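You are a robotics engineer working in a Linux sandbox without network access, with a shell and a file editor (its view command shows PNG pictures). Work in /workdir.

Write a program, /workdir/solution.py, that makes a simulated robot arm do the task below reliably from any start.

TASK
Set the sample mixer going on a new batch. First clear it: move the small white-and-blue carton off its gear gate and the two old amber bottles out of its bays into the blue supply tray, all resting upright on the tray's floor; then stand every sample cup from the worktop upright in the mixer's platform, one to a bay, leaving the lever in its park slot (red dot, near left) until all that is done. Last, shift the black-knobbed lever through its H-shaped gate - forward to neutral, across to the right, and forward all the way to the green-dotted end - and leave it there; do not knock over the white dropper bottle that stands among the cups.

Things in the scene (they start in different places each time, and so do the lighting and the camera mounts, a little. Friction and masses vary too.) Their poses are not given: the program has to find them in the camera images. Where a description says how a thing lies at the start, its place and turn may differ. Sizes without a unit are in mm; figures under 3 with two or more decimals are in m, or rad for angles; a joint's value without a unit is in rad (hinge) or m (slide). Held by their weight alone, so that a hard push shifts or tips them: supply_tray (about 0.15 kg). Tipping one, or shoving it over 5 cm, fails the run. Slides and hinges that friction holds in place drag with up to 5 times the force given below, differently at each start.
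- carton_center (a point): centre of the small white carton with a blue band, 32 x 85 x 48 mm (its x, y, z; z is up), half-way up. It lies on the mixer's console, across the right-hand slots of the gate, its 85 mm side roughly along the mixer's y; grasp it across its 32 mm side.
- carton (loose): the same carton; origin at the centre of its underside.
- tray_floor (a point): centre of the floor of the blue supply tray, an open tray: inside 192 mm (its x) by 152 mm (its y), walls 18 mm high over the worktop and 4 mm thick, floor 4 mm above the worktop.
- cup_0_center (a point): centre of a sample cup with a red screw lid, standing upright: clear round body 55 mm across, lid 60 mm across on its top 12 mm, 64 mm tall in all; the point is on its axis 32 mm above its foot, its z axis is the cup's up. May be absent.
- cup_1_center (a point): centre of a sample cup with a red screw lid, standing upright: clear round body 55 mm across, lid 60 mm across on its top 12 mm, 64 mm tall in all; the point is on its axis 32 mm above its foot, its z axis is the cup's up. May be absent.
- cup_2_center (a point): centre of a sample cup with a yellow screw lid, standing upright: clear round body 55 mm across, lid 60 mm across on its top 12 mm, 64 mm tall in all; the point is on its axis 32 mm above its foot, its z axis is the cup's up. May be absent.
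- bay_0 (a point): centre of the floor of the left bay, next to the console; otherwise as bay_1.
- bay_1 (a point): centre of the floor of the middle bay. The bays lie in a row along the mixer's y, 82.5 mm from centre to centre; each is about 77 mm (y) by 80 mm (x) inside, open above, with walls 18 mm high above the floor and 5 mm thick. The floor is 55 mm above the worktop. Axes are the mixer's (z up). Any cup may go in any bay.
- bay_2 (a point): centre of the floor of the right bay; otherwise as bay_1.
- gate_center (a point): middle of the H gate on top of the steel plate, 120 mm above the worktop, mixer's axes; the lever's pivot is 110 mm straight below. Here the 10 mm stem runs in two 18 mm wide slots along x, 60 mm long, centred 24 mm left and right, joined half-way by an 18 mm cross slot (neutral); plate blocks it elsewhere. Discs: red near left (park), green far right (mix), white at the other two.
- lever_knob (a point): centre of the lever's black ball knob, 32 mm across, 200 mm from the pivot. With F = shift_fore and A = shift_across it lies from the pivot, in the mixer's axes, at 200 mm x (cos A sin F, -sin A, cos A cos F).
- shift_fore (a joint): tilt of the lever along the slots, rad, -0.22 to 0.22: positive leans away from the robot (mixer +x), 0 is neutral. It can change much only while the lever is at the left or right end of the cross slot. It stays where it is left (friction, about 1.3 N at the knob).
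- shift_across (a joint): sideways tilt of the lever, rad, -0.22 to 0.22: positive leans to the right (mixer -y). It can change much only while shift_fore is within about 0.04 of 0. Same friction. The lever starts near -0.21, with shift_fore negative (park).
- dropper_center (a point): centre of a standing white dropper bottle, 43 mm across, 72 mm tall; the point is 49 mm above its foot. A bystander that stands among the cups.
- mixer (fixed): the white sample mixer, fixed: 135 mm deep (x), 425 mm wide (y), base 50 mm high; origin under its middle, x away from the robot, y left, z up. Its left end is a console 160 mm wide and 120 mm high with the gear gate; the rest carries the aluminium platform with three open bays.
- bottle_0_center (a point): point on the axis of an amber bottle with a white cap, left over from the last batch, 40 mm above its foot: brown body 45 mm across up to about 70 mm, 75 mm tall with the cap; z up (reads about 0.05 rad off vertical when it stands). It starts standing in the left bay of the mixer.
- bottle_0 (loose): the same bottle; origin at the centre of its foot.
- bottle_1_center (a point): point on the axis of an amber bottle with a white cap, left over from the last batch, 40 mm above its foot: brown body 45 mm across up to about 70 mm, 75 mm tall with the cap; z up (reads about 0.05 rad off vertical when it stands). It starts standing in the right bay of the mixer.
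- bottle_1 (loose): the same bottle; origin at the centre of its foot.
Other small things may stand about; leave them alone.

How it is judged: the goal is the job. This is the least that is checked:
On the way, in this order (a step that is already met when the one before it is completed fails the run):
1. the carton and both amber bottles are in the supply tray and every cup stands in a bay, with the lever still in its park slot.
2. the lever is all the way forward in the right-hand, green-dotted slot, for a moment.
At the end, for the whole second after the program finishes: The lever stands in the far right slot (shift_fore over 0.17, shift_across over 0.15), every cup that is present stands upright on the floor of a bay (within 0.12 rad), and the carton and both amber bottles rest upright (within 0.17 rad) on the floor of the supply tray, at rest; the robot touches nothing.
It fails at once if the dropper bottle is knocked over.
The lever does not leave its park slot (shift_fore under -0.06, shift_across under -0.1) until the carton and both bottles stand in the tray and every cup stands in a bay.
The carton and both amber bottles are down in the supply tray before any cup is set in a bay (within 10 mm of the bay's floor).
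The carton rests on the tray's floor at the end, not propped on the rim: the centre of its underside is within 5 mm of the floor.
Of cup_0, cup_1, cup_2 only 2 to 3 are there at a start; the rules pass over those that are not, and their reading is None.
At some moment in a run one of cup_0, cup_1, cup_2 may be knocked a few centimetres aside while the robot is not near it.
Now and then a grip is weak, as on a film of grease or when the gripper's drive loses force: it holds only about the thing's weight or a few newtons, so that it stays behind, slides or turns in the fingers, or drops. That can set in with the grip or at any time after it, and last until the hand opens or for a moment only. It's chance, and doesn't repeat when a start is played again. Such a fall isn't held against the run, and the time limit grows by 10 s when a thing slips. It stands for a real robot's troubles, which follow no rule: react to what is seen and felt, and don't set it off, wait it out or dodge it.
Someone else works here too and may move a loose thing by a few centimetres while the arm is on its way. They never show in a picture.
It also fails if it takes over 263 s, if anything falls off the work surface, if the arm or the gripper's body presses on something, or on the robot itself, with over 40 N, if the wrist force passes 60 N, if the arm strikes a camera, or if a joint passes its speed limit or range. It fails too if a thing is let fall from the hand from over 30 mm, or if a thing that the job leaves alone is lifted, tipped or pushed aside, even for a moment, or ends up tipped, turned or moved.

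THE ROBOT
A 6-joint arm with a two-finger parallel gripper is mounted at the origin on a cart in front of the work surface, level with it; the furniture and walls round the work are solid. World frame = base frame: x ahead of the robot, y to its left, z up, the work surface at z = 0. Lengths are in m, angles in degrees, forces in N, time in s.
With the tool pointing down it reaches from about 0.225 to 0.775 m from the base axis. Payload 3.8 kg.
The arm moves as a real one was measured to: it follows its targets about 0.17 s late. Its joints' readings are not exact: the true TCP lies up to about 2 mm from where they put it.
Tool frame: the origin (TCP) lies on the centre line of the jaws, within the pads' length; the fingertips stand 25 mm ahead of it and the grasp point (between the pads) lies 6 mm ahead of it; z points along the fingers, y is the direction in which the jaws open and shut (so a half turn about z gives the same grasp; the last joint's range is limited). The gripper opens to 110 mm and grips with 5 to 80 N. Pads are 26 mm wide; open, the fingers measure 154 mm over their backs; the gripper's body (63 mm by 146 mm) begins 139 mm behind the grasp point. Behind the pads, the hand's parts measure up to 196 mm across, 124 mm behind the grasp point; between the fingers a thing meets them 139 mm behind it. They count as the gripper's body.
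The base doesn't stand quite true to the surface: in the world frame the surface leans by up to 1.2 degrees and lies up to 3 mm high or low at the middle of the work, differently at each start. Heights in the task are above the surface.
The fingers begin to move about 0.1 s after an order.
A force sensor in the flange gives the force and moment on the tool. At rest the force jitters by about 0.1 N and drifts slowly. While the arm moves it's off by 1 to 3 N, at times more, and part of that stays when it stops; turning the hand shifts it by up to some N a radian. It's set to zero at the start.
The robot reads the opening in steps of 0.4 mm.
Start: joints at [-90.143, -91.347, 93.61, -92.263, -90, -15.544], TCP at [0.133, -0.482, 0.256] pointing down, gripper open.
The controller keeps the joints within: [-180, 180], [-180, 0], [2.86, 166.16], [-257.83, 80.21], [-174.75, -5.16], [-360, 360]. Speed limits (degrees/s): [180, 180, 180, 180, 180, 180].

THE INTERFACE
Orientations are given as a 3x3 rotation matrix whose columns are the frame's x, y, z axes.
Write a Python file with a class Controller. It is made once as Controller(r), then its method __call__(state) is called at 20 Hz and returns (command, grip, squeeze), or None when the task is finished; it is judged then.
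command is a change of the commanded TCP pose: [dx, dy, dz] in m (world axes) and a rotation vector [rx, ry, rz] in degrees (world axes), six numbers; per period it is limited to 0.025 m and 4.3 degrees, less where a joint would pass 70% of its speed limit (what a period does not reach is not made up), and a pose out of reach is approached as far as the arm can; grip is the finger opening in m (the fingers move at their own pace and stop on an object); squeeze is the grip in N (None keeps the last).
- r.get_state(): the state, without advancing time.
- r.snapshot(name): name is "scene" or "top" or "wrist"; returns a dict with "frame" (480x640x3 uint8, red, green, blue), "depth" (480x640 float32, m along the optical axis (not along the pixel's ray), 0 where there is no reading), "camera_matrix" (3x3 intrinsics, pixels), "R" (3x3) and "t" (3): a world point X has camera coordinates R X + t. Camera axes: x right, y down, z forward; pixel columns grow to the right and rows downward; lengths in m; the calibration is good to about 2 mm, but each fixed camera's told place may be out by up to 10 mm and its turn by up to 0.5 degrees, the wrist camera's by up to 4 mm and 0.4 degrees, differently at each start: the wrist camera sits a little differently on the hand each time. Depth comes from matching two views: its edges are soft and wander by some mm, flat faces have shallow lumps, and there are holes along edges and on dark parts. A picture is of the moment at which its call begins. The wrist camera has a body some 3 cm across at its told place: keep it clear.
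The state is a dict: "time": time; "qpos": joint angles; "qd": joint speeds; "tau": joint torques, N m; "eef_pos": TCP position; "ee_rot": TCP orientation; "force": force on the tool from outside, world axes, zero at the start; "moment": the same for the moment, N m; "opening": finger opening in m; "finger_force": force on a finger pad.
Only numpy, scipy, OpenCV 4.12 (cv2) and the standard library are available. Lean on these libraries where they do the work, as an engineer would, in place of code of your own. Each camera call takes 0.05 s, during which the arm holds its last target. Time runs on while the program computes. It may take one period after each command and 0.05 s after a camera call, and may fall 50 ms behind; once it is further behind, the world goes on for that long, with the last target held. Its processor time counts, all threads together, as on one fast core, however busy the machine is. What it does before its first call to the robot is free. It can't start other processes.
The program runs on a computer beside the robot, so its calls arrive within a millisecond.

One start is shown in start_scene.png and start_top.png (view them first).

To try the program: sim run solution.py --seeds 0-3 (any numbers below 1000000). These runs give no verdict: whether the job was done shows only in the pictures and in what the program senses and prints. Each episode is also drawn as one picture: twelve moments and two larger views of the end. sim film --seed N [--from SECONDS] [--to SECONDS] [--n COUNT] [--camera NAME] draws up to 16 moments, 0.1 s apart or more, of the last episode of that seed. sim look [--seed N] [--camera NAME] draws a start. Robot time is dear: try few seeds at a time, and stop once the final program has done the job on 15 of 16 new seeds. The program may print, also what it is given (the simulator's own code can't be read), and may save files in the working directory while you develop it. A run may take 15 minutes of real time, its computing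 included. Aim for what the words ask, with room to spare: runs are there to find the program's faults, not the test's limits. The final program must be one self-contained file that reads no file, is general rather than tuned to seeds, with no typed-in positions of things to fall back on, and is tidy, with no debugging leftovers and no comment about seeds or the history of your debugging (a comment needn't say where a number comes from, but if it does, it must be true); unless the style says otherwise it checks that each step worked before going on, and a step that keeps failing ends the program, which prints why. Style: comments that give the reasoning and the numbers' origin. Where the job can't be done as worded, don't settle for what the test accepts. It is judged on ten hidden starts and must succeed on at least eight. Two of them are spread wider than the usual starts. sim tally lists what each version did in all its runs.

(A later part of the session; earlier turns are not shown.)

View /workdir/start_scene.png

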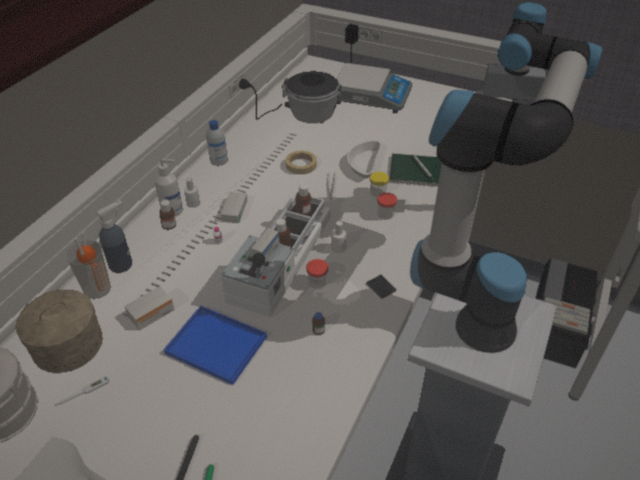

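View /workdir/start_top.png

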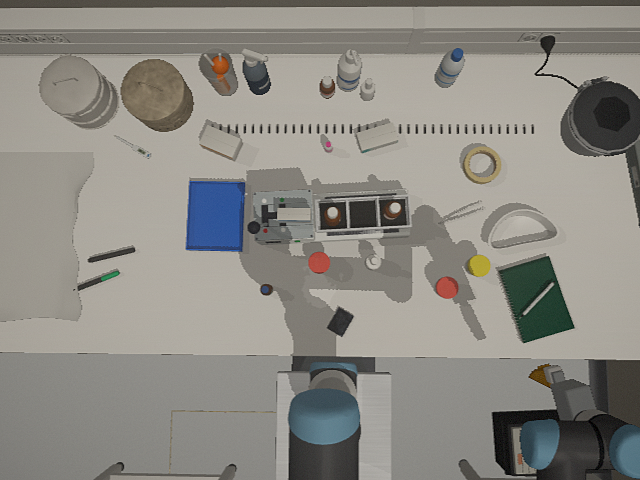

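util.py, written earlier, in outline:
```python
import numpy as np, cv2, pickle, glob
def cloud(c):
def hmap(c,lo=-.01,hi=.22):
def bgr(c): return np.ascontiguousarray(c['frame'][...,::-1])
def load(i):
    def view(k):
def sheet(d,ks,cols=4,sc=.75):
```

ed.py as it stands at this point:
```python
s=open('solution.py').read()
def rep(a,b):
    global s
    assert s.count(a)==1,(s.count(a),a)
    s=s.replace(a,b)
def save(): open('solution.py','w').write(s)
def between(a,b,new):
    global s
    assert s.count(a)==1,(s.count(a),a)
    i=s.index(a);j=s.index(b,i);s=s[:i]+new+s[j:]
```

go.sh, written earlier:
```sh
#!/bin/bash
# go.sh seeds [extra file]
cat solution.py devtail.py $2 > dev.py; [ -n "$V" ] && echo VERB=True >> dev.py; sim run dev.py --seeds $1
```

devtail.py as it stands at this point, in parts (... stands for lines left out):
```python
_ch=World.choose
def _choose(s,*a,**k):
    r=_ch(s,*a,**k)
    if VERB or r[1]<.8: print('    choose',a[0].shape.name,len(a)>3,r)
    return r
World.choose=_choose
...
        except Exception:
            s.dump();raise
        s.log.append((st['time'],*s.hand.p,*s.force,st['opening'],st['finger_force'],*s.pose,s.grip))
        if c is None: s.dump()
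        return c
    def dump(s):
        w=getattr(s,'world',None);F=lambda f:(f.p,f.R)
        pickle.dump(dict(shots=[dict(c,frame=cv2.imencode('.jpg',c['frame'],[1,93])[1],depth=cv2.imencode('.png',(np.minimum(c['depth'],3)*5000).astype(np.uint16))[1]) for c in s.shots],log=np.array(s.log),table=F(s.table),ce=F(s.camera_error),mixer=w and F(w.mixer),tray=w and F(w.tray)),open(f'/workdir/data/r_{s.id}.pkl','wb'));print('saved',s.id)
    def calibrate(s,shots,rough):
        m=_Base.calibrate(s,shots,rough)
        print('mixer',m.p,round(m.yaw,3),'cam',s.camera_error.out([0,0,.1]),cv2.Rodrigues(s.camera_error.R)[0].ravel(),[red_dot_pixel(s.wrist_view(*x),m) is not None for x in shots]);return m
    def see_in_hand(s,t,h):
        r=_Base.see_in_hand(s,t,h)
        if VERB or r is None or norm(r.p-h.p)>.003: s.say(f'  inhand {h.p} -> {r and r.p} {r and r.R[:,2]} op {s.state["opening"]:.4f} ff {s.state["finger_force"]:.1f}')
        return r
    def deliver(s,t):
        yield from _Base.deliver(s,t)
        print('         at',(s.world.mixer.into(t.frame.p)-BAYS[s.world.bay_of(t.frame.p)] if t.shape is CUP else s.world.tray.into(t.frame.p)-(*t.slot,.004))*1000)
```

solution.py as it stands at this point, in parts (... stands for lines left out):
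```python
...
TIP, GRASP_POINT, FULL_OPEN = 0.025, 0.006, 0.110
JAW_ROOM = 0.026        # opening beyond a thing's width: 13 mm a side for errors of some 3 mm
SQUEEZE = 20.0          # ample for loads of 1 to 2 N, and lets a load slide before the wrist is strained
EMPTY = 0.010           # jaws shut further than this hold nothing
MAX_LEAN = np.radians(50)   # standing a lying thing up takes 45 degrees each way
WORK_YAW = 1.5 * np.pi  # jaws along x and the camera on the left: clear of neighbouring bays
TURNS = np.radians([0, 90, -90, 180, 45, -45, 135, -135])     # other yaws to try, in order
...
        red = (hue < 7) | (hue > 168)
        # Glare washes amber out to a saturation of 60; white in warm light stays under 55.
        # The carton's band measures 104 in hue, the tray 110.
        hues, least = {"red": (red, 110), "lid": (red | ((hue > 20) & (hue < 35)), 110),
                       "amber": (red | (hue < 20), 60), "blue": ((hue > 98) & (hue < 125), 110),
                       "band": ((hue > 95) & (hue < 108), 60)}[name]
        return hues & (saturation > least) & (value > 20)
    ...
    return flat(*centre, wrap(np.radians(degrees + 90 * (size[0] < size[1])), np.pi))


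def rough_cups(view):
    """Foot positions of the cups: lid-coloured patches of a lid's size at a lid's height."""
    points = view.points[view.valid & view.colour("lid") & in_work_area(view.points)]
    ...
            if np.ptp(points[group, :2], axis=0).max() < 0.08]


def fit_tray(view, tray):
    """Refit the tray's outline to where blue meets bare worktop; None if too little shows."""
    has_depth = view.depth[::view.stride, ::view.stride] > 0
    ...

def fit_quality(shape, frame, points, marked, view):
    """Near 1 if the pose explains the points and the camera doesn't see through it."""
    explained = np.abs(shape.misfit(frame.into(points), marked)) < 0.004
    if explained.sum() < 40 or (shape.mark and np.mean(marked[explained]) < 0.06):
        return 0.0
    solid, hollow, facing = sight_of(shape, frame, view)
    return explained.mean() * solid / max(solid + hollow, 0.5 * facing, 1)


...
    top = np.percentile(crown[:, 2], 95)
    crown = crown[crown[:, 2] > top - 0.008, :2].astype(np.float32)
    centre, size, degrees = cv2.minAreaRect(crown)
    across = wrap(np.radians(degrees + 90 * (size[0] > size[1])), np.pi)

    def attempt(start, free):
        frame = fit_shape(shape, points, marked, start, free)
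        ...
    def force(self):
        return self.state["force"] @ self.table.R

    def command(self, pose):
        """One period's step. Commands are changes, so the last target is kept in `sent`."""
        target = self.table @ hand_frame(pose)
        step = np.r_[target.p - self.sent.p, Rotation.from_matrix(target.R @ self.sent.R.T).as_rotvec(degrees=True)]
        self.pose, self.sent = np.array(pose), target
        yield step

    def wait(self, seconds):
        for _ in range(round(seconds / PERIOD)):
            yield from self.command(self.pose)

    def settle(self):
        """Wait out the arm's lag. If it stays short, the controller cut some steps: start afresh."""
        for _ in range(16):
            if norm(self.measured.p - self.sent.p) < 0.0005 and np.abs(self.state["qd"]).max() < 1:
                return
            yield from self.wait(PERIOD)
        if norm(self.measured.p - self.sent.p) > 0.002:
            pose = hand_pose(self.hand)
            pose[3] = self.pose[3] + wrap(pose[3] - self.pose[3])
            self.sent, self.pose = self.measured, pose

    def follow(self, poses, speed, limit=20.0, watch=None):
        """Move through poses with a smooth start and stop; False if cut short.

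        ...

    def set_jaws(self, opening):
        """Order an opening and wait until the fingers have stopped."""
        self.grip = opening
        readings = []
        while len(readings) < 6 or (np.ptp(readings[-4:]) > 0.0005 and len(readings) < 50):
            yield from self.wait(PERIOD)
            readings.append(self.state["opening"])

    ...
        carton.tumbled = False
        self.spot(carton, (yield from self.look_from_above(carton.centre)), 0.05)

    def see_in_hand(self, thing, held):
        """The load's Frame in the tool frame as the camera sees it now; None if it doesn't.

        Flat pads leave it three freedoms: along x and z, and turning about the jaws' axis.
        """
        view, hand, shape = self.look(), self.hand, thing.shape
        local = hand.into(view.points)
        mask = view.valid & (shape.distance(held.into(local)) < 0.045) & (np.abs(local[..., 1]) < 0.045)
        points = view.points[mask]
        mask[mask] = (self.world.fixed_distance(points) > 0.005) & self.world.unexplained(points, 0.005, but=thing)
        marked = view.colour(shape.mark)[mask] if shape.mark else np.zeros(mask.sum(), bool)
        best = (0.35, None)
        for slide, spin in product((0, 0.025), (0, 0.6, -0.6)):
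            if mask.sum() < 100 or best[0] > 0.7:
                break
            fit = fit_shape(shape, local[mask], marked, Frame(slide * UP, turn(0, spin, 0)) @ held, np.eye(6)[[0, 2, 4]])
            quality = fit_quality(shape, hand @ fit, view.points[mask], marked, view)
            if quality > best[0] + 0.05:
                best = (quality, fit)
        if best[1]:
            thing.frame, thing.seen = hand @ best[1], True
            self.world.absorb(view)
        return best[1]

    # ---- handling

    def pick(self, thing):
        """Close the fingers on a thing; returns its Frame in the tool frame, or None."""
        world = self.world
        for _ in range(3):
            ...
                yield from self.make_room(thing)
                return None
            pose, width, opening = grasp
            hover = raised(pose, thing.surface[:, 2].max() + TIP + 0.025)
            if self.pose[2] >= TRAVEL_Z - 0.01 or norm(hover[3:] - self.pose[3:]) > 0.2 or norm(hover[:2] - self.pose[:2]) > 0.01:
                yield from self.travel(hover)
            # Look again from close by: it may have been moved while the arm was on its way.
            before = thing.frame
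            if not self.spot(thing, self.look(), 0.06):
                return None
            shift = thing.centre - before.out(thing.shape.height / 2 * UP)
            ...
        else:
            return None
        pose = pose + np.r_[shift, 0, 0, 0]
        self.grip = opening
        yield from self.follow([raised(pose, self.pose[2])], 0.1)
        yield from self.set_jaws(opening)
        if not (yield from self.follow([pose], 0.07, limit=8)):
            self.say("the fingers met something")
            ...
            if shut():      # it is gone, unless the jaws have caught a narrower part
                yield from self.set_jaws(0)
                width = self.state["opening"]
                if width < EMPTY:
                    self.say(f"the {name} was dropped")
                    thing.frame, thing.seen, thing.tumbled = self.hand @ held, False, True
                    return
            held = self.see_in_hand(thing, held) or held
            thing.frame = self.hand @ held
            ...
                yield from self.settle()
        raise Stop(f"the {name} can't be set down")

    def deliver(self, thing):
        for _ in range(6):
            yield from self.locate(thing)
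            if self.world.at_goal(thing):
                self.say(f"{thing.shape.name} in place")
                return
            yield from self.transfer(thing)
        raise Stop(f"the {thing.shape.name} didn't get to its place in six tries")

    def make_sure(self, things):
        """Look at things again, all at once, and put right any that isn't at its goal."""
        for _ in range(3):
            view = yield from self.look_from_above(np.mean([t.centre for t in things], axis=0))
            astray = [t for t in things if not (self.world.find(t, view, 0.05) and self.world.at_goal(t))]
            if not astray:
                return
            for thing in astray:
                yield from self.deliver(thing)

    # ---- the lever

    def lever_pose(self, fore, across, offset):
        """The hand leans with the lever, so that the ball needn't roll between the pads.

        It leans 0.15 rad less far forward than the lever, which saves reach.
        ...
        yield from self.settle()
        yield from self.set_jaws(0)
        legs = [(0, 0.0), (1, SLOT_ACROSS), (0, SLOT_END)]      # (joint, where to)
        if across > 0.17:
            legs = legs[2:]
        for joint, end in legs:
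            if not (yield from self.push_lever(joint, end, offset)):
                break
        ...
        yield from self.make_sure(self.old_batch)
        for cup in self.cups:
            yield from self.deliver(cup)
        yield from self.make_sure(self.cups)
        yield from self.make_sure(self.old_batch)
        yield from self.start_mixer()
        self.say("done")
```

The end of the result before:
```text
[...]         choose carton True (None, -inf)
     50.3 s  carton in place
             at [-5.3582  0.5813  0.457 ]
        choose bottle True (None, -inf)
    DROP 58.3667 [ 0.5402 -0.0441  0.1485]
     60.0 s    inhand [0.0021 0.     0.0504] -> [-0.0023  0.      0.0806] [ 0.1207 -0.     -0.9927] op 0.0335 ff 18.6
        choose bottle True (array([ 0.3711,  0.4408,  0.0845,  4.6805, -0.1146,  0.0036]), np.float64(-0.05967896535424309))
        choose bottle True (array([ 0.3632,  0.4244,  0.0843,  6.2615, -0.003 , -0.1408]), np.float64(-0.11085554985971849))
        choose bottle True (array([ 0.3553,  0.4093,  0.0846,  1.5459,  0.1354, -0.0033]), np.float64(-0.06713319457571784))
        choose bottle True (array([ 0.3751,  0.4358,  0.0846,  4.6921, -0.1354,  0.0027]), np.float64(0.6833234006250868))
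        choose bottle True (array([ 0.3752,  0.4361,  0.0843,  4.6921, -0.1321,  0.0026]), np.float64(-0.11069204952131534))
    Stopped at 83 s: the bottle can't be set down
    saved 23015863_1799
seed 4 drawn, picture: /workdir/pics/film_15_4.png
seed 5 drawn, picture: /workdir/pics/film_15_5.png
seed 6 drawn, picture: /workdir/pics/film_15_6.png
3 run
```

```bash
cd /workdir; grep -nE "^\s*(def|class) " solution.py | awk '{print $3}' | sort | uniq -d; sim film --seed 5 --from 78.5 --to 81.6 --n 8; python3 -c "
from util import *
d,C,W,view=load('23015863_1797');L=d['log'];print(L[(L[:,0]>145)&(L[:,0]<158)][::8][:,[0,1,2,3,9,10,11,12,13,14]]);print([round(c['st']['time'],1) for c in d['shots']])
d,C,W,view=load('23015863_1799');sheet(d,between(d,56,92)[:8],4,.75)
"
```

View /workdir/m.png

View /workdir/pics/film_15_5.png

```text

__init__(self,
b):
distance(self,
frame,
points,
picture: /workdir/pics/part_0_5.png
[[145.0167   0.5585  -0.1094   0.2755   0.5585  -0.1109   0.275    4.6447   0.       0.    ]
 [145.4667   0.5587  -0.107    0.2755   0.5602  -0.0909   0.275    4.6447   0.       0.    ]
 [145.8667   0.5609  -0.073    0.2755   0.5611  -0.0709   0.275    4.6447   0.       0.    ]
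 [146.2667   0.561   -0.0694   0.2755   0.5611  -0.0709   0.275    4.6447   0.       0.    ]
 [146.6667   0.561   -0.0694   0.2755   0.5611  -0.0709   0.275    4.6447   0.       0.    ]
 [147.0667   0.5611  -0.0694   0.2755   0.5611  -0.0709   0.275    4.6447   0.       0.    ]
 [147.4667   0.561   -0.0694   0.2755   0.5611  -0.0709   0.275    4.6447   0.       0.    ]
 [147.8667   0.5611  -0.0694   0.2756   0.5611  -0.0709   0.275    4.6447   0.       0.    ]
 [148.3167   0.561   -0.0694   0.2755   0.5614  -0.0697   0.275    4.6447   0.       0.    ]
 [148.7167   0.5677  -0.0427   0.2755   0.5767   0.0077   0.275    4.6447   0.       0.    ]
 [149.1167   0.5808   0.0647   0.2755   0.5791   0.1241   0.275    4.6447   0.       0.    ]
 [149.5167   0.5723   0.1808   0.2755   0.5591   0.2389   0.275    4.6447   0.       0.    ]
 [149.9167   0.5422   0.2934   0.2755   0.5188   0.348    0.275    4.6447   0.       0.    ]
 [150.3167   0.5019   0.3833   0.2755   0.4956   0.3936   0.275    4.6447   0.       0.    ]
 [150.7167   0.4956   0.395    0.2755   0.4956   0.3936   0.275    4.6447   0.       0.    ]
 [151.1167   0.4956   0.3951   0.2755   0.4956   0.3936   0.275    4.6447   0.       0.    ]
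 [151.5167   0.4956   0.3951   0.2755   0.4956   0.3936   0.275    4.6447   0.       0.    ]
 [151.9167   0.4956   0.3951   0.2755   0.4956   0.3936   0.275    4.6447   0.       0.    ]
 [152.3167   0.4955   0.3952   0.2755   0.4956   0.3936   0.275    4.6447   0.       0.    ]
 [152.7167   0.4956   0.3951   0.2755   0.4956   0.3936   0.275    4.6447   0.       0.    ]
 [153.1667   0.5012   0.3856   0.2755   0.5211   0.3481   0.275    4.6447   0.       0.    ]
 [153.5667   0.5447   0.2978   0.2755   0.5649   0.238    0.275    4.6447   0.       0.    ]
 [153.9667   0.5761   0.1952   0.2756   0.58     0.1731   0.275    4.6447   0.       0.    ]
 [154.3667   0.58     0.1747   0.2755   0.5801   0.1729   0.275    4.6447   0.       0.    ]
 [154.7667   0.58     0.1744   0.2755   0.5801   0.1729   0.275    4.6447   0.       0.    ]
 [155.1667   0.58     0.1744   0.2755   0.5801   0.1729   0.275    4.6447   0.       0.    ]
 [155.5667   0.58     0.1744   0.2755   0.5801   0.1729   0.275    4.6447   0.       0.    ]
 [155.9667   0.58     0.1744   0.2755   0.5801   0.1729   0.275    4.6447   0.       0.    ]
 [156.3667   0.58     0.1744   0.2755   0.5801   0.1729   0.275    4.6447   0.       0.    ]
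 [156.8167   0.5792   0.1795   0.2754   0.5723   0.2067   0.275    4.643   -0.0677  -0.096 ]
 [157.2167   0.5585   0.254    0.2747   0.5462   0.2851   0.275    4.6391  -0.2301  -0.3267]
 [157.6167   0.5451   0.2891   0.2754   0.5449   0.2882   0.275    4.6389  -0.2369  -0.3363]]
[0.0, 3.6, 5.0, 7.2, 9.5, 11.0, 13.2, 13.8, 16.7, 18.3, 20.3, 23.1, 25.1, 26.8, 29.5, 30.1, 35.4, 37.9, 40.3, 41.0, 43.4, 45.5, 48.8, 52.0, 54.5, 55.1, 58.7, 61.1, 64.3, 67.0, 68.8, 71.4, 72.0, 78.6, 81.6, 84.7, 85.8, 90.3, 93.6, 98.4, 101.5, 105.9, 109.2, 111.8, 112.9, 115.6, 119.0, 123.5, 127.3, 130.7, 133.3, 134.4, 137.2, 140.6, 145.2, 148.2, 152.8, 156.5, 164.2, 168.6, 170.9, 173.5]
```

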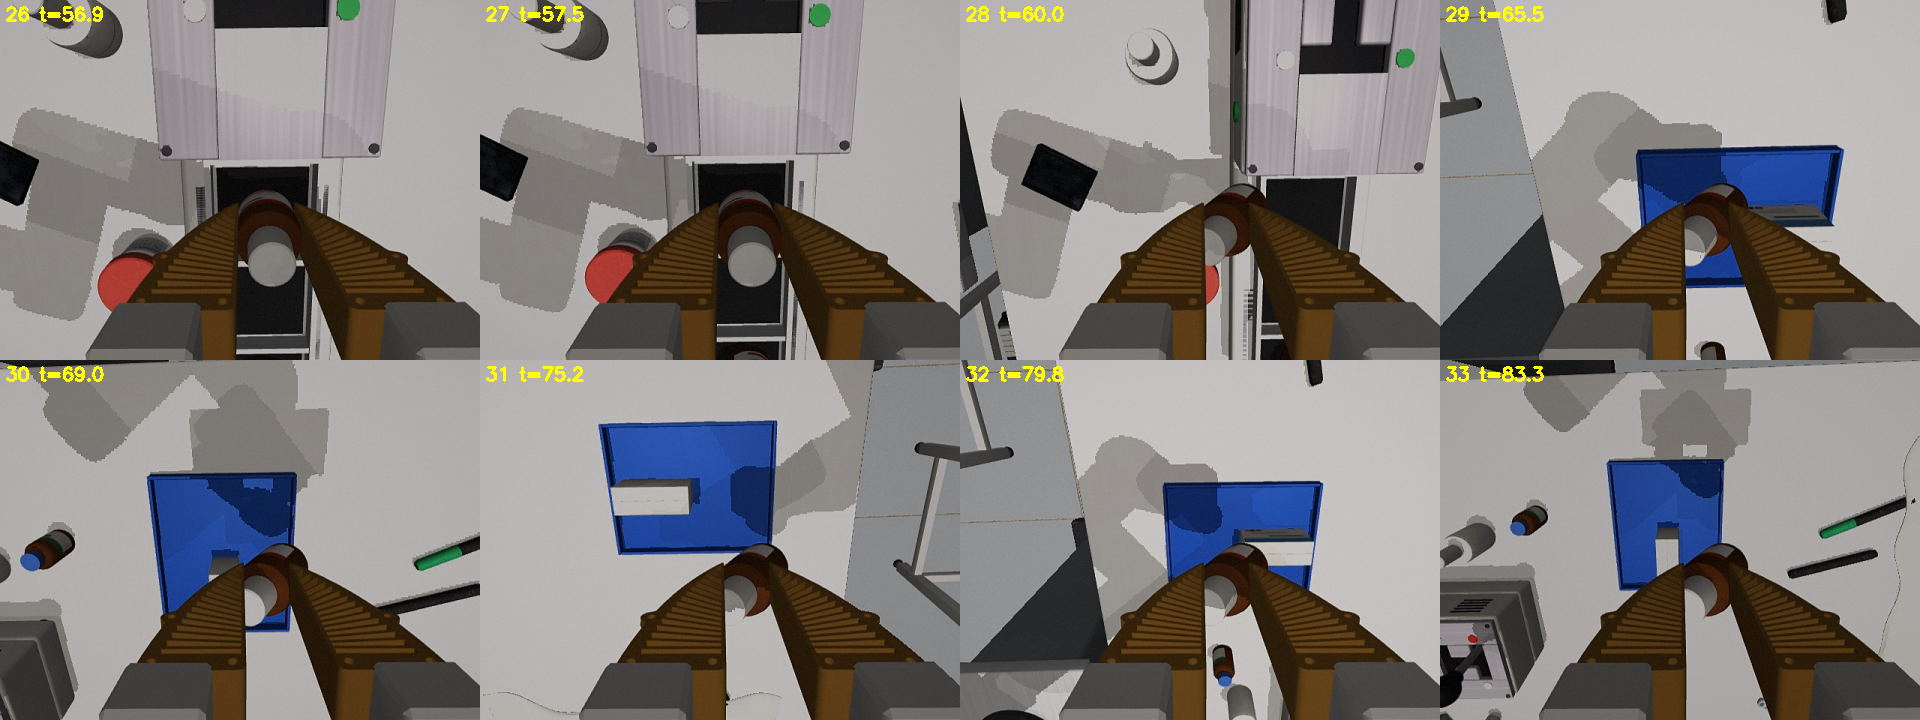

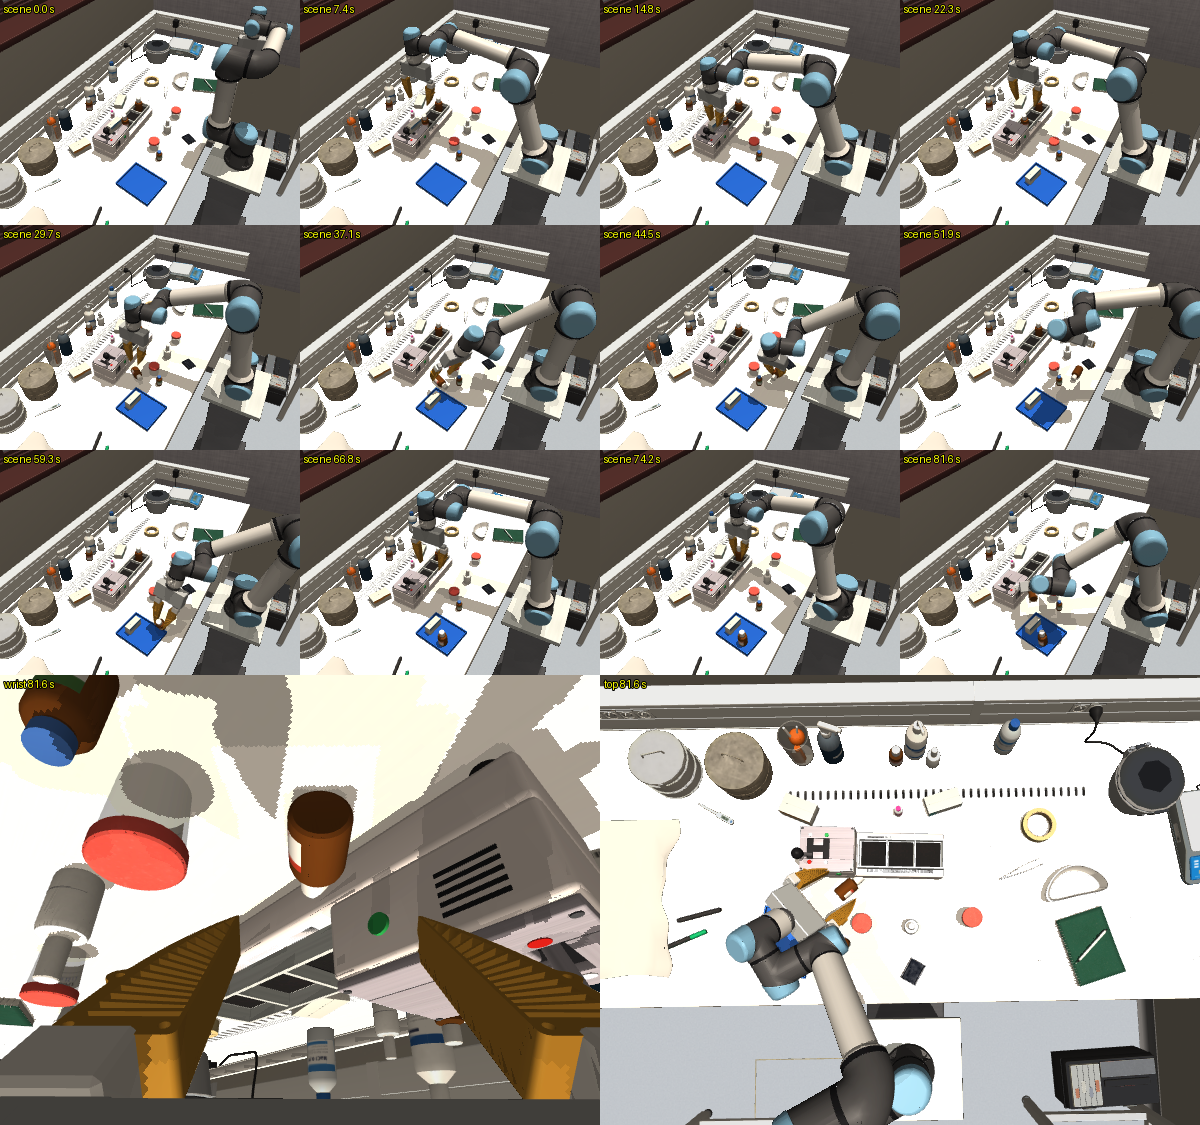

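```bash
cd /workdir; python3 - <<'E'
from ed import *
between('    def command(self, pose):','    def wait(self','''    def command(self, pose):
        """One period's step towards a pose. Commands are changes, so their sum is kept in `sent`."""
        target = self.table @ hand_frame(pose)
        shift = target.p - self.sent.p
        spin = Rotation.from_matrix(target.R @ self.sent.R.T).as_rotvec()
        share = 1 / max(1, norm(shift) / 0.024, norm(spin) / np.radians(4.2))      # a period's limits
        self.pose, self.sent = np.array(pose), Frame(self.sent.p + share * shift, turn(*share * spin) @ self.sent.R)
        yield share * np.r_[shift, np.degrees(spin)]

''')
between('    def settle(self):','    def follow(self','''    def settle(self):
        """Wait out the arm's lag. If it stays short, the controller cut some steps: start afresh."""
        for _ in range(20):
            if norm(self.measured.p - self.sent.p) < 0.0006 and np.abs(self.state["qd"]).max() < 1:
                return
            yield from self.wait(PERIOD)
        pose = hand_pose(self.hand)
        pose[3] = self.pose[3] + wrap(pose[3] - self.pose[3])
        self.sent, self.pose = self.measured, pose

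''')
between('''            hover = raised(pose, thing''','            # Look again from close','''            hover = raised(pose, thing.surface[:, 2].max() + TIP + 0.025)
            if norm(hover - self.pose) > 0.01:
                yield from self.rise()
                self.grip = opening
                yield from self.travel(hover)
''')
rep('''        self.grip = opening
        yield from self.follow([raised(pose, self.pose[2])], 0.1)
        yield from self.set_jaws(opening)
''','''        self.grip = opening
        yield from self.follow([raised(pose, self.pose[2])], 0.1)
        yield from self.settle()
''')
between('    def see_in_hand(self','    # ---- handling','''    def see_in_hand(self, thing, held):
        """The load's Frame in the tool frame as the camera sees it now; None if it doesn't.

        Flat pads leave it three freedoms: along x and z, and turning about the jaws' axis.
        Only if those don't explain the picture is it allowed to have slid far or hang askew.
        """
        view, hand, shape = self.look(), self.hand, thing.shape
        local = hand.into(view.points)
        mask = view.valid & (shape.distance(held.into(local)) < 0.045) & (np.abs(local[..., 1]) < 0.045)
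        points = view.points[mask]
        mask[mask] = (self.world.fixed_distance(points) > 0.005) & self.world.unexplained(points, 0.005, but=thing)
        marked = view.colour(shape.mark)[mask] if shape.mark else np.zeros(mask.sum(), bool)
        best = (0.3, None)
        for freedoms, slide, spin in product(([0, 2, 4], [0, 1, 2, 3, 4]), (0, 0.025), (0, 0.6, -0.6)):
            if mask.sum() < 100 or best[0] > 0.8:
                break
            start = Frame(slide * UP, turn(0, spin, 0)) @ held
            fit = fit_shape(shape, local[mask], marked, start, np.eye(6)[freedoms])
            quality = fit_quality(shape, hand @ fit, view.points[mask], marked, view)
            if quality > best[0] + 0.07:
                best = (quality, fit)
        if best[1]:
            thing.frame, thing.seen = hand @ best[1], True
            view.valid &= thing.distance(view.points) > 0.02
            self.world.absorb(view)
        return best[1]

''')
save()
s=open('devtail.py').read()
s=s.replace("if VERB or r[1]<.8:","if VERB or -9<r[1]<.5:")
open('devtail.py','w').write(s)
E
sed -i "s/^KINDS=.*/KINDS=('cup',);MAXD=3/" drop.py; ./go.sh 7-9 drop.py
```

```text
seed 7: ran (144.96 s, 5.01 s of it while the program computed)
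  peaks (forces smoothed over 0.04 s; joint_speed as a share of its limit): {'wrist_N': 10.16, 'joint_speed': 0.37}; upsets: ['cup_1 knocked at 29.2 s']
  printed:
    mixer [0.6628 0.0199 0.    ] -0.044 cam [-0.0004 -0.0009  0.1005] [-0.001  -0.0054  0.0186] [True, True, True]
     21.1 s  carton in place
             at [0.0171 0.1987 0.1631]
     31.6 s    inhand [0.0014 0.     0.0506] -> [0.0014 0.     0.0555] [-0.0269 -0.0001 -0.9996] op 0.0412 ff 20.0
     36.1 s  bottle in place
             at [-1.1954  0.0117  0.2222]
     49.2 s    inhand [-0.0026  0.      0.051 ] -> [-0.003   0.      0.0541] [ 0.0494 -0.0001 -0.9988] op 0.0412 ff 20.0
     52.0 s  bottle in place
             at [-0.4322 -3.6053  0.4413]
    DROP 61.375 [ 0.4796 -0.1577  0.087 ]
     62.6 s  the cup was dropped
     75.5 s  cup in place
             at [ 1.5979 -1.1553  0.2162]
    DROP 83.4 [ 0.4983 -0.1524  0.0823]
     84.6 s  the cup was dropped
     97.5 s  cup in place
             at [ 1.4747 -1.6188  0.2986]
    DROP 104.5417 [0.4914 0.0802 0.0945]
    105.7 s  the cup was dropped
        fit cup 792 q1.00 [0.5409 0.1034 0.0273] tilt 1.49
        fit cup 1862 q1.00 [0.5402 0.1039 0.0283] tilt 1.52
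    122.8 s  cup in place
             at [2.5534 0.9812 0.3722]
    127.6 s  lever at fore -0.197, across -0.204
    132.2 s  push 0 0.015 [ 0.0069 -0.2021] [-6.512  -1.3531  0.5333]
    136.2 s  push 1 0.225 [0.006 0.202] [-4.2071  2.6051 -1.2922]
    136.6 s  push 1 0.233 [0.0044 0.2117] [-4.7403  3.0012 -1.5674]
    139.2 s  push 0 0.235 [0.2223 0.2132] [-6.5964 -1.074  -0.4014]
    143.2 s  lever at fore 0.225, across 0.209
    143.2 s  done
    saved 23233115_1913
seed 8: ran (117.6 s, 3.85 s of it while the program computed)
  peaks (forces smoothed over 0.04 s; joint_speed as a share of its limit): {'wrist_N': 34.16, 'joint_speed': 0.36}; upsets: ['cup_2 knocked at 15.1 s', 'supply_tray was moved 16 mm at 15.8 s']
  printed:
    mixer [0.6549 0.057  0.    ] 0.044 cam [-0.0008 -0.0006  0.1003] [-0.0034 -0.0025  0.0126] [True, True, True]
     21.9 s  carton in place
             at [ 0.8197 -0.9136  0.7005]
     38.0 s  bottle in place
             at [ 0.8461 -1.8009  0.6714]
     55.2 s  bottle in place
             at [-0.2103 -2.0317  0.4281]
    DROP 63.5083 [0.503  0.0929 0.0937]
     64.7 s  the cup was dropped
        fit cup 596 q0.97 [0.5143 0.0288 0.0258] tilt 1.48
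        fit cup 1683 q1.00 [0.5116 0.0247 0.0258] tilt 1.49
     81.4 s  cup in place
             at [ 2.8293 -2.533   0.0852]
    DROP 89.35 [ 0.5976 -0.1571  0.1539]
     91.2 s    inhand [0.0002 0.     0.0562] -> None None op 0.0140 ff 22.0
     92.4 s  the cup was dropped
     95.3 s  cup in place
             at [ 10.5063 -11.2111  -0.289 ]
    100.7 s  lever at fore -0.161, across -0.204
    105.1 s  push 0 0.015 [-0.0115 -0.2059] [1.1818 7.7298 1.0999]
    105.6 s  push 0 0.026 [ 0.0001 -0.2056] [1.5036 7.7727 0.4855]
    109.2 s  push 1 0.225 [0.0024 0.2159] [ 7.6881  9.7807 -2.1088]
    112.0 s  push 0 0.235 [0.2129 0.2141] [ 2.199   6.8321 -1.0229]
    115.9 s  lever at fore 0.210, across 0.211
    115.9 s  done
    saved 23233272_1915
seed 9: ran (123.16 s, 3.31 s of it while the program computed)
  peaks (forces smoothed over 0.04 s; joint_speed as a share of its limit): {'wrist_N': 12.03, 'joint_speed': 0.36}; upsets: ['supply_tray was moved 22 mm at 17.6 s', 'cup_2 knocked at 37.9 s']
  printed:
    mixer [ 0.6601 -0.0144  0.    ] 0.044 cam [0.0008 0.0018 0.0998] [-0.0009  0.0029  0.0149] [True, True, True]
        choose carton True (array([ 0.5523,  0.4177,  0.043 ,  4.8017, -0.0016, -0.0002]), np.float64(-0.0053646549715994155))
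     24.4 s  carton in place
             at [ 2.5099 -2.6678  0.59  ]
     30.6 s    inhand [-0.0001  0.      0.0511] -> [-0.0031  0.      0.051 ] [ 0.0493 -0.     -0.9988] op 0.0416 ff 20.0
     40.3 s  bottle in place
             at [1.7082 0.0834 0.6033]
     47.3 s    inhand [-0.0001  0.      0.0511] -> [-0.0037  0.      0.0509] [ 0.0561 -0.     -0.9984] op 0.0416 ff 20.0
     57.2 s  bottle in place
             at [ 5.7683 -9.6947  0.268 ]
    DROP 66.2333 [ 0.4967 -0.0878  0.0913]
     67.4 s  the cup was dropped
     81.3 s  cup in place
             at [ 1.4727 -0.803   0.2858]
    DROP 88.675 [ 0.5348 -0.2178  0.1213]
     89.9 s  the cup was dropped
    103.0 s  cup in place
             at [ 0.5909 -1.8583  0.1565]
    108.5 s  lever at fore -0.200, across -0.216
    113.1 s  push 0 0.015 [ 0.0063 -0.215 ] [-6.6233  2.3295 -0.5773]
    116.6 s  push 1 0.225 [0.0077 0.2072] [-5.2587  5.9046 -2.6473]
    118.8 s  push 0 0.235 [0.2238 0.2064] [-7.6227  2.0957 -1.4451]
    121.4 s  lever at fore 0.225, across 0.205
    121.4 s  done
    saved 23233186_1912
seed 7 drawn, picture: /workdir/pics/film_18_7.png
seed 8 drawn, picture: /workdir/pics/film_18_8.png
seed 9 drawn, picture: /workdir/pics/film_18_9.png
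3 run
```

```bash
cd /workdir; python3 -c "
from util import *
d,C,W,view=load('23233272');L=d['log'];print(L[(L[:,0]>89.2)&(L[:,0]<93)][:,[0,1,2,3,4,5,6,7,8,11,15]]);sheet(d,between(d,88,96),4,.75)
"
```

View /workdir/m.png

```text
[[89.25    0.5813 -0.1614  0.1531  6.8791  7.4905 -0.2709  0.0572 20.      0.1542  0.    ]
 [89.3     0.5896 -0.1597  0.1536  6.1323  7.0308 -0.7595  0.0572 20.      0.1542  0.    ]
 [89.35    0.5976 -0.1571  0.1539  6.4688  6.8899 -0.2928  0.0572 20.      0.1542  0.    ]
 [89.4     0.6053 -0.1534  0.1541  7.3696  6.9925 -0.6799  0.0572 20.      0.1542  0.    ]
 [89.45    0.6126 -0.1488  0.1541  6.8494  6.2239 -0.73    0.0572 20.      0.1542  0.    ]
 [89.5     0.6195 -0.1436  0.1542  6.7421  7.2793 -0.7839  0.0611  0.      0.1542  0.    ]
 [89.55    0.6262 -0.138   0.1542  6.721   6.8063  0.2648  0.0622  0.      0.1542  0.    ]
 [89.6     0.6327 -0.132   0.1542  6.3192  7.0427 -0.2095  0.063   0.      0.1542  0.    ]
 [89.65    0.639  -0.126   0.1543  6.6315  7.7704 -0.4283  0.063   0.      0.1542  0.    ]
 [89.7     0.645  -0.1201  0.1543  6.8138  7.8154  0.0094  0.063   0.      0.1542  0.    ]
 [89.75    0.6502 -0.1149  0.1542  7.2358  8.2801 -0.4706  0.0541  0.1465  0.1542  0.    ]
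 [89.8     0.6544 -0.1105  0.1542  7.4648  9.2195  1.4208  0.0373  1.7901  0.1542  0.    ]
 [89.85    0.6575 -0.107   0.1546  3.0752 19.497  19.3139  0.0179 23.2696  0.1542  0.    ]
 [89.9     0.6587 -0.1058  0.1553  6.4106 15.1648 12.1015  0.0144 19.8126  0.1542  0.    ]
 [89.95    0.6577 -0.1068  0.1553  5.164  14.1881 12.1561  0.0144 20.6213  0.1542  0.    ]
 [90.      0.6567 -0.1079  0.1553  4.2987 14.3517 13.0711  0.014  21.2929  0.1542  0.    ]
 [90.05    0.656  -0.1086  0.1554  4.1516 14.5492 14.0107  0.014  21.6124  0.1542  0.    ]
 [90.1     0.6556 -0.1091  0.1555  4.1816 14.6526 13.4653  0.014  21.7186  0.1542  0.    ]
 [90.15    0.6553 -0.1094  0.1555  4.4913 14.3388 13.6873  0.014  21.8538  0.1542  0.    ]
 [90.2     0.6552 -0.1095  0.1556  4.5811 14.1269 13.7747  0.014  21.9385  0.1542  0.    ]
 [90.25    0.6551 -0.1096  0.1555  4.3916 14.3602 13.4347  0.014  22.0001  0.1542  0.    ]
 [90.3     0.655  -0.1096  0.1555  4.4808 14.5302 13.6337  0.014  22.0345  0.1542  0.    ]
 [90.35    0.655  -0.1096  0.1555  4.4024 14.4301 13.8924  0.014  22.0667  0.1542  0.    ]
 [90.4     0.655  -0.1097  0.1555  4.4239 14.4702 13.916   0.014  22.0217  0.1542  0.    ]
 [90.45    0.655  -0.1097  0.1555  4.5088 14.6583 14.001   0.014  22.0268  0.1542  0.    ]
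 [90.5     0.655  -0.1097  0.1556  4.5914 14.5483 13.6405  0.014  22.0303  0.1542  0.    ]
 [90.55    0.655  -0.1097  0.1555  4.4969 14.5304 13.9128  0.014  22.0314  0.1542  0.    ]
 [90.6     0.655  -0.1097  0.1556  4.1377 14.6244 13.7287  0.014  22.0327  0.1542  0.    ]
 [90.65    0.655  -0.1097  0.1555  4.4741 14.7293 13.715   0.014  22.0334  0.1542  0.    ]
 [90.7     0.655  -0.1097  0.1555  4.4195 14.5804 13.7781  0.014  22.0334  0.1542  0.    ]
 [90.75    0.655  -0.1097  0.1555  4.3699 14.3954 13.8768  0.014  22.0342  0.1542  0.    ]
 [90.8     0.655  -0.1097  0.1555  4.4944 14.4496 13.61    0.014  22.0343  0.1542  0.    ]
 [90.85    0.655  -0.1097  0.1556  4.4017 14.4926 13.9088  0.014  22.0344  0.1556  0.    ]
 [90.9     0.655  -0.1097  0.1555  4.4288 14.4955 13.9461  0.014  22.0344  0.1556  0.    ]
 [90.95    0.655  -0.1097  0.1555  4.4827 14.748  14.0145  0.014  22.0347  0.1556  0.    ]
 [91.      0.655  -0.1097  0.1556  4.4257 14.3425 13.7728  0.014  22.0346  0.1556  0.    ]
 [91.05    0.655  -0.1097  0.1556  4.6961 14.5304 13.9663  0.014  22.0345  0.1556  0.    ]
 [91.1     0.655  -0.1097  0.1556  4.6649 14.4563 13.8927  0.014  22.0349  0.1556  0.    ]
 [91.15    0.655  -0.1097  0.1556  4.4544 14.4662 13.8591  0.014  22.0347  0.1556  0.    ]
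 [91.25    0.655  -0.1097  0.1556  4.4114 14.3855 13.7409  0.014  22.0313  0.1556  0.    ]
 [91.3     0.6552 -0.1094  0.1555  3.7892 14.3843 13.9078  0.014  21.9056  0.1556  0.    ]
 [91.35    0.6558 -0.1089  0.1556  3.9995 13.4013 13.1451  0.014  21.223   0.1556  0.    ]
 [91.4     0.6571 -0.1077  0.1555  3.7975 13.6049 12.72    0.014  20.4104  0.1556  0.    ]
 [91.45    0.6585 -0.106   0.1554  4.2495 14.6356 12.7134  0.0128 20.3354  0.1556  0.    ]
 [91.5     0.6598 -0.1047  0.1554  4.3432 14.6145 12.3382  0.0121 19.9484  0.1556  0.    ]
 [91.55    0.6606 -0.1039  0.1554  4.1328 14.4312 12.5745  0.0117 19.907   0.1556  0.    ]
 [91.6     0.6611 -0.1033  0.1553  4.7649 14.5471 11.8302  0.0113 19.5892  0.1556  0.    ]
 [91.65    0.6614 -0.103   0.1553  4.3554 14.3899 12.082   0.0113 19.6909  0.1556  0.    ]
 [91.7     0.6616 -0.1029  0.1553  4.3754 14.2349 11.5036  0.0113 19.4767  0.1538  0.    ]
 [91.75    0.6617 -0.1028  0.1553  4.637  14.2317 11.5707  0.0109 19.5852  0.1503  0.    ]
 [91.8     0.6618 -0.1027  0.1551  3.5525 15.5311 14.1936  0.0113 20.3979  0.1468  0.    ]
 [91.85    0.6619 -0.1025  0.1543  1.6616 19.5709 21.0483  0.0113 22.9534  0.1543  0.    ]
 [91.9     0.662  -0.1018  0.153  -0.7044 26.8219 30.272   0.0117 26.703   0.1543  0.    ]
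 [91.95    0.6619 -0.1011  0.1524 -0.7098 26.0643 26.8595  0.0117 25.7855  0.1543  0.    ]
 [92.      0.6619 -0.1016  0.1529  5.0742 14.9623 11.9374  0.0109 20.5832  0.1543  0.    ]
 [92.05    0.6618 -0.1022  0.153   5.1927 13.7935 10.4131  0.0097 20.2038  0.1543  0.    ]
 [92.1     0.6618 -0.1024  0.1533  4.652  14.1884 11.2485  0.0074 20.653   0.1543  0.    ]
 [92.15    0.6617 -0.1024  0.1536  6.7909  8.1587  3.1346  0.0035  1.394   0.1543  0.    ]
 [92.2     0.6614 -0.1031  0.1531  5.4279  7.1158  1.693   0.0012  1.9851  0.1543  0.    ]
 [92.25    0.6613 -0.1033  0.153   4.6978  7.6158  2.3121  0.0004  2.933   0.1543  0.    ]
 [92.3     0.6612 -0.1033  0.153   4.7632  7.6613  2.2496  0.0004  2.8144  0.1543  0.    ]
 [92.35    0.6612 -0.1033  0.153   4.8279  7.5644  2.486   0.0004  2.7606  0.1543  0.    ]
 [92.4     0.6612 -0.1034  0.1531  4.8857  7.6805  2.154   0.0004  2.7377  0.1546  0.    ]
 [92.45    0.6612 -0.1033  0.1531  4.8808  7.7893  2.3056  0.0004  2.7226  0.156   0.    ]
 [92.5     0.6612 -0.1033  0.1531  5.0385  7.5363  1.8143  0.0004  2.5336  0.1595  0.    ]
 [92.55    0.6612 -0.1033  0.1534  5.5596  7.8948  0.6675  0.0004  1.8396  0.1655  0.    ]
 [92.6     0.6612 -0.1032  0.1543  6.5312  7.6938 -0.3706  0.0004  0.2968  0.1741  0.    ]
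 [92.65    0.6611 -0.1032  0.1564  7.3801  7.4813 -0.6037  0.0004  0.      0.1848  0.    ]
 [92.7     0.6611 -0.1032  0.1604  6.3208  7.8629 -1.7538  0.0004  0.      0.1965  0.    ]
 [92.75    0.6611 -0.1032  0.1664  6.781   7.8071 -2.1867  0.0004  0.      0.2086  0.    ]
 [92.8     0.6613 -0.1033  0.1744  6.7779  6.9364 -2.007   0.0004  0.      0.2207  0.    ]
 [92.85    0.6614 -0.1033  0.184   6.3103  7.8816 -1.5102  0.0004  0.      0.2328  0.    ]
 [92.9     0.6616 -0.1033  0.1947  7.0167  7.3258 -0.3023  0.0004  0.      0.2445  0.    ]
 [92.95    0.6617 -0.1034  0.206   7.0193  8.3177 -0.0624  0.0004  0.      0.2552  0.    ]]
```

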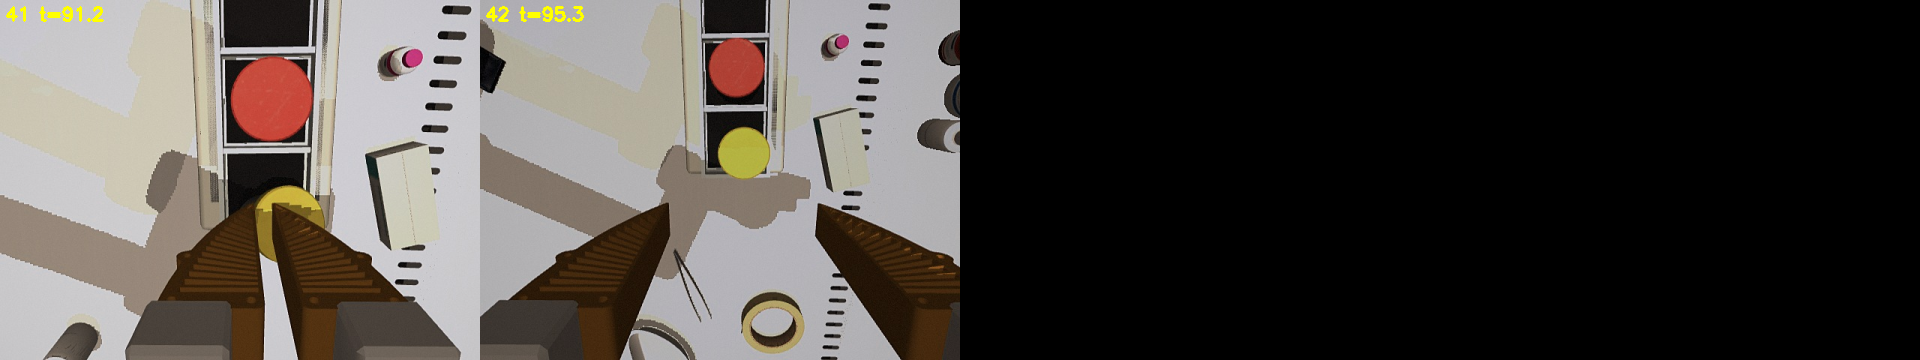

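```bash
cd /workdir; python3 - <<'E'
from ed import *
rep("EMPTY = 0.010           # jaws shut further than this hold nothing\n","")
rep('''                if width < EMPTY:
                    self.say(f"the {name} was dropped")
                    thing.frame, thing.seen, thing.tumbled = self.hand @ held, False, True
''','''                if width < 0.6 * thing.shape.size[0]:
                    self.say(f"the {name} was dropped")
                    thing.frame, thing.seen, thing.tumbled = self.hand @ held, False, True
                    yield from self.set_jaws(release)
''')
rep('''{"red": (red, 110), "lid": (red | ((hue > 20) & (hue < 35)), 110),''','''{"red": (red, 90), "lid": (red | ((hue > 18) & (hue < 40)), 90),''')
rep("(hue < 125), 110)","(hue < 125), 90)")
between('def rough_cups(view):','def fit_tray','''def lid_centre(xy):
    """Middle of the fullest lid-sized disc of points, which tells touching lids apart."""
    tree, radius = cKDTree(xy), CUP.size[0] / 2
    seeds = thin(xy, 200)
    centre = seeds[tree.query_ball_point(seeds, radius, return_length=True).argmax()]
    for _ in range(3):
        centre = xy[tree.query_ball_point(centre, radius)].mean(0)
    return centre


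def rough_cups(view):
    """Foot positions of the cups: lid-coloured discs at a lid's height."""
    points = view.points[view.valid & view.colour("lid") & in_work_area(view.points)]
    xy, feet = points[np.abs(points[:, 2] - CUP.height) < 0.02, :2], []
    while len(xy):
        centre = lid_centre(xy)
        inside = norm(xy - centre, axis=1) < 0.036
        if inside.sum() < 150:      # a lid is some 380 pixels
            break
        feet.append((*centre, 0))
        xy = xy[~inside]
    return feet


''')
rep('''    across = wrap(np.radians(degrees + 90 * (size[0] > size[1])), np.pi)
''','''    centre = lid_centre(crown) if shape is CUP else centre
    across = wrap(np.radians(degrees + 90 * (size[0] > size[1])), np.pi)
''')
rep('''    explained = np.abs(shape.misfit(frame.into(points), marked)) < 0.004
''','''    local = frame.into(points)
    explained = np.abs(shape.misfit(local, marked)) < 0.004
    # Points well clear of it may be a neighbour's, and count for little.
    share = np.average(explained, weights=np.where(shape.distance(local) < 0.015, 1, 0.3))
''')
rep("return explained.mean() * solid","return share * solid")
rep('''        if across > 0.17:
            legs = legs[2:]
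''','''        if across > 0.15:       # an earlier try has got it to the right-hand slots
            legs = legs[1:]
''')
between('    def deliver(self, thing):','    # ---- the lever','''    def deliver(self, thing):
        """Work on a thing until it is seen at its goal; returns whether it had to be handled."""
        for tries in range(8):
            yield from self.locate(thing)
            if self.world.at_goal(thing):
                self.say(f"{thing.shape.name} in place")
                return tries > 0
            yield from self.transfer(thing)
        raise Stop(f"the {thing.shape.name} didn't get to its place in eight tries")

    def make_sure(self, *groups):
        """Look over each group again and put right what is astray, until a round needs nothing."""
        for _ in range(4):
            handled = False
            for group in groups:
                view = yield from self.look_from_above(np.mean([t.centre for t in group], axis=0))
                for thing in [t for t in group if not (self.world.find(t, view, 0.05) and self.world.at_goal(t))]:
                    handled |= yield from self.deliver(thing)
            if not handled:
                return
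        raise Stop("things keep leaving their places")

''')
rep('''        yield from self.make_sure(self.cups)
        yield from self.make_sure(self.old_batch)
        yield from self.start_mixer()
''','''        yield from self.make_sure(self.old_batch, self.cups)
        yield from self.start_mixer()
        yield from self.make_sure(self.cups, self.old_batch)
''')
save()
s=open('devtail.py').read()
s=s.replace("        yield from _Base.deliver(s,t)\n","        r=yield from _Base.deliver(s,t)\n").replace("*1000)\n","*1000);return r\n") if 0 else s
s=s.replace("        yield from _Base.deliver(s,t)\n","        r=yield from _Base.deliver(s,t)\n").rstrip()+"\n        return r\n"
s=s.replace("        if c is None: s.dump()\n","""        w=getattr(s,'world',None)
        if w and len(s.log)%2==0:
            P=s.hand.out(hand_points(round(st['opening'],3)))
            g=dict(fixed=w.fixed_distance(P).min(),others=w.columns.query(P,distance_upper_bound=.05)[0].min())
            if not hasattr(s,'aim'):g['lever']=w.lever_distance(P).min()
            for k,v in g.items():s.gaps[k]=min(s.gaps.get(k,(9,0)),(round(float(v)*1000),round(st['time'],1)))
        if c is None: print('gaps',s.gaps);s.dump()
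""").replace("s.ev=[];","s.gaps={};")
open('devtail.py','w').write(s)
E
rm data/r_*; ./go.sh 10-13
```

```text
seed 10: stopped at 7.07 s: the program stopped with an error, or used up its computing time (7.07 s, 0.23 s of it while the program computed)
  peaks (forces smoothed over 0.04 s; joint_speed as a share of its limit): {'wrist_N': 1.35, 'joint_speed': 0.37}
  printed:
    Traceback (most recent call last):
      File "/workdir/dev.py", line 1411, in __call__
        for k,v in g.items():s.gaps[k]=min(s.gaps.get(k,(9,0)),(round(float(v)*1000),round(st['time'],1)))
                                                                ~~~~~^^^^^^^^^^^^^^^
    OverflowError: cannot convert float infinity to integer
    mixer [ 0.609 -0.009  0.   ] -0.056 cam [-0.0019 -0.0029  0.1   ] [ 0.0032 -0.001   0.016 ] [True, True, True]
seed 11: stopped at 7.10 s: the program stopped with an error, or used up its computing time (7.1 s, 0.25 s of it while the program computed)
  peaks (forces smoothed over 0.04 s; joint_speed as a share of its limit): {'wrist_N': 1.36, 'joint_speed': 0.37}
  printed:
    Traceback (most recent call last):
      File "/workdir/dev.py", line 1411, in __call__
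        for k,v in g.items():s.gaps[k]=min(s.gaps.get(k,(9,0)),(round(float(v)*1000),round(st['time'],1)))
                                                                ~~~~~^^^^^^^^^^^^^^^
    OverflowError: cannot convert float infinity to integer
    mixer [0.605  0.0193 0.    ] -0.076 cam [-0.0031  0.0021  0.1003] [-0.0056 -0.0024  0.0151] [True, True, True]
seed 12: stopped at 8.56 s: the program stopped with an error, or used up its computing time (8.56 s, 1.41 s of it while the program computed)
  peaks (forces smoothed over 0.04 s; joint_speed as a share of its limit): {'wrist_N': 1.36, 'joint_speed': 0.37}
  printed:
    Traceback (most recent call last):
      File "/workdir/dev.py", line 1411, in __call__
        for k,v in g.items():s.gaps[k]=min(s.gaps.get(k,(9,0)),(round(float(v)*1000),round(st['time'],1)))
                                                                ~~~~~^^^^^^^^^^^^^^^
    OverflowError: cannot convert float infinity to integer
    mixer [0.6428 0.0469 0.    ] -0.049 cam [ 0.0012 -0.0009  0.1001] [ 0.0035 -0.002   0.0121] [True, True, True]
seed 13: stopped at 7.40 s: the program stopped with an error, or used up its computing time (7.4 s, 0.25 s of it while the program computed)
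  peaks (forces smoothed over 0.04 s; joint_speed as a share of its limit): {'wrist_N': 1.36, 'joint_speed': 0.37}
  printed:
    Traceback (most recent call last):
      File "/workdir/dev.py", line 1411, in __call__
        for k,v in g.items():s.gaps[k]=min(s.gaps.get(k,(9,0)),(round(float(v)*1000),round(st['time'],1)))
                                                                ~~~~~^^^^^^^^^^^^^^^
    OverflowError: cannot convert float infinity to integer
    mixer [0.662 0.051 0.   ] -0.039 cam [0.0005 0.0024 0.0998] [-0.0033  0.0027  0.0151] [True, True, True]
seed 10 drawn, picture: /workdir/pics/film_22_10.png
seed 11 drawn, picture: /workdir/pics/film_22_11.png
seed 12 drawn, picture: /workdir/pics/film_22_12.png
seed 13 drawn, picture: /workdir/pics/film_22_13.png
4 run
```

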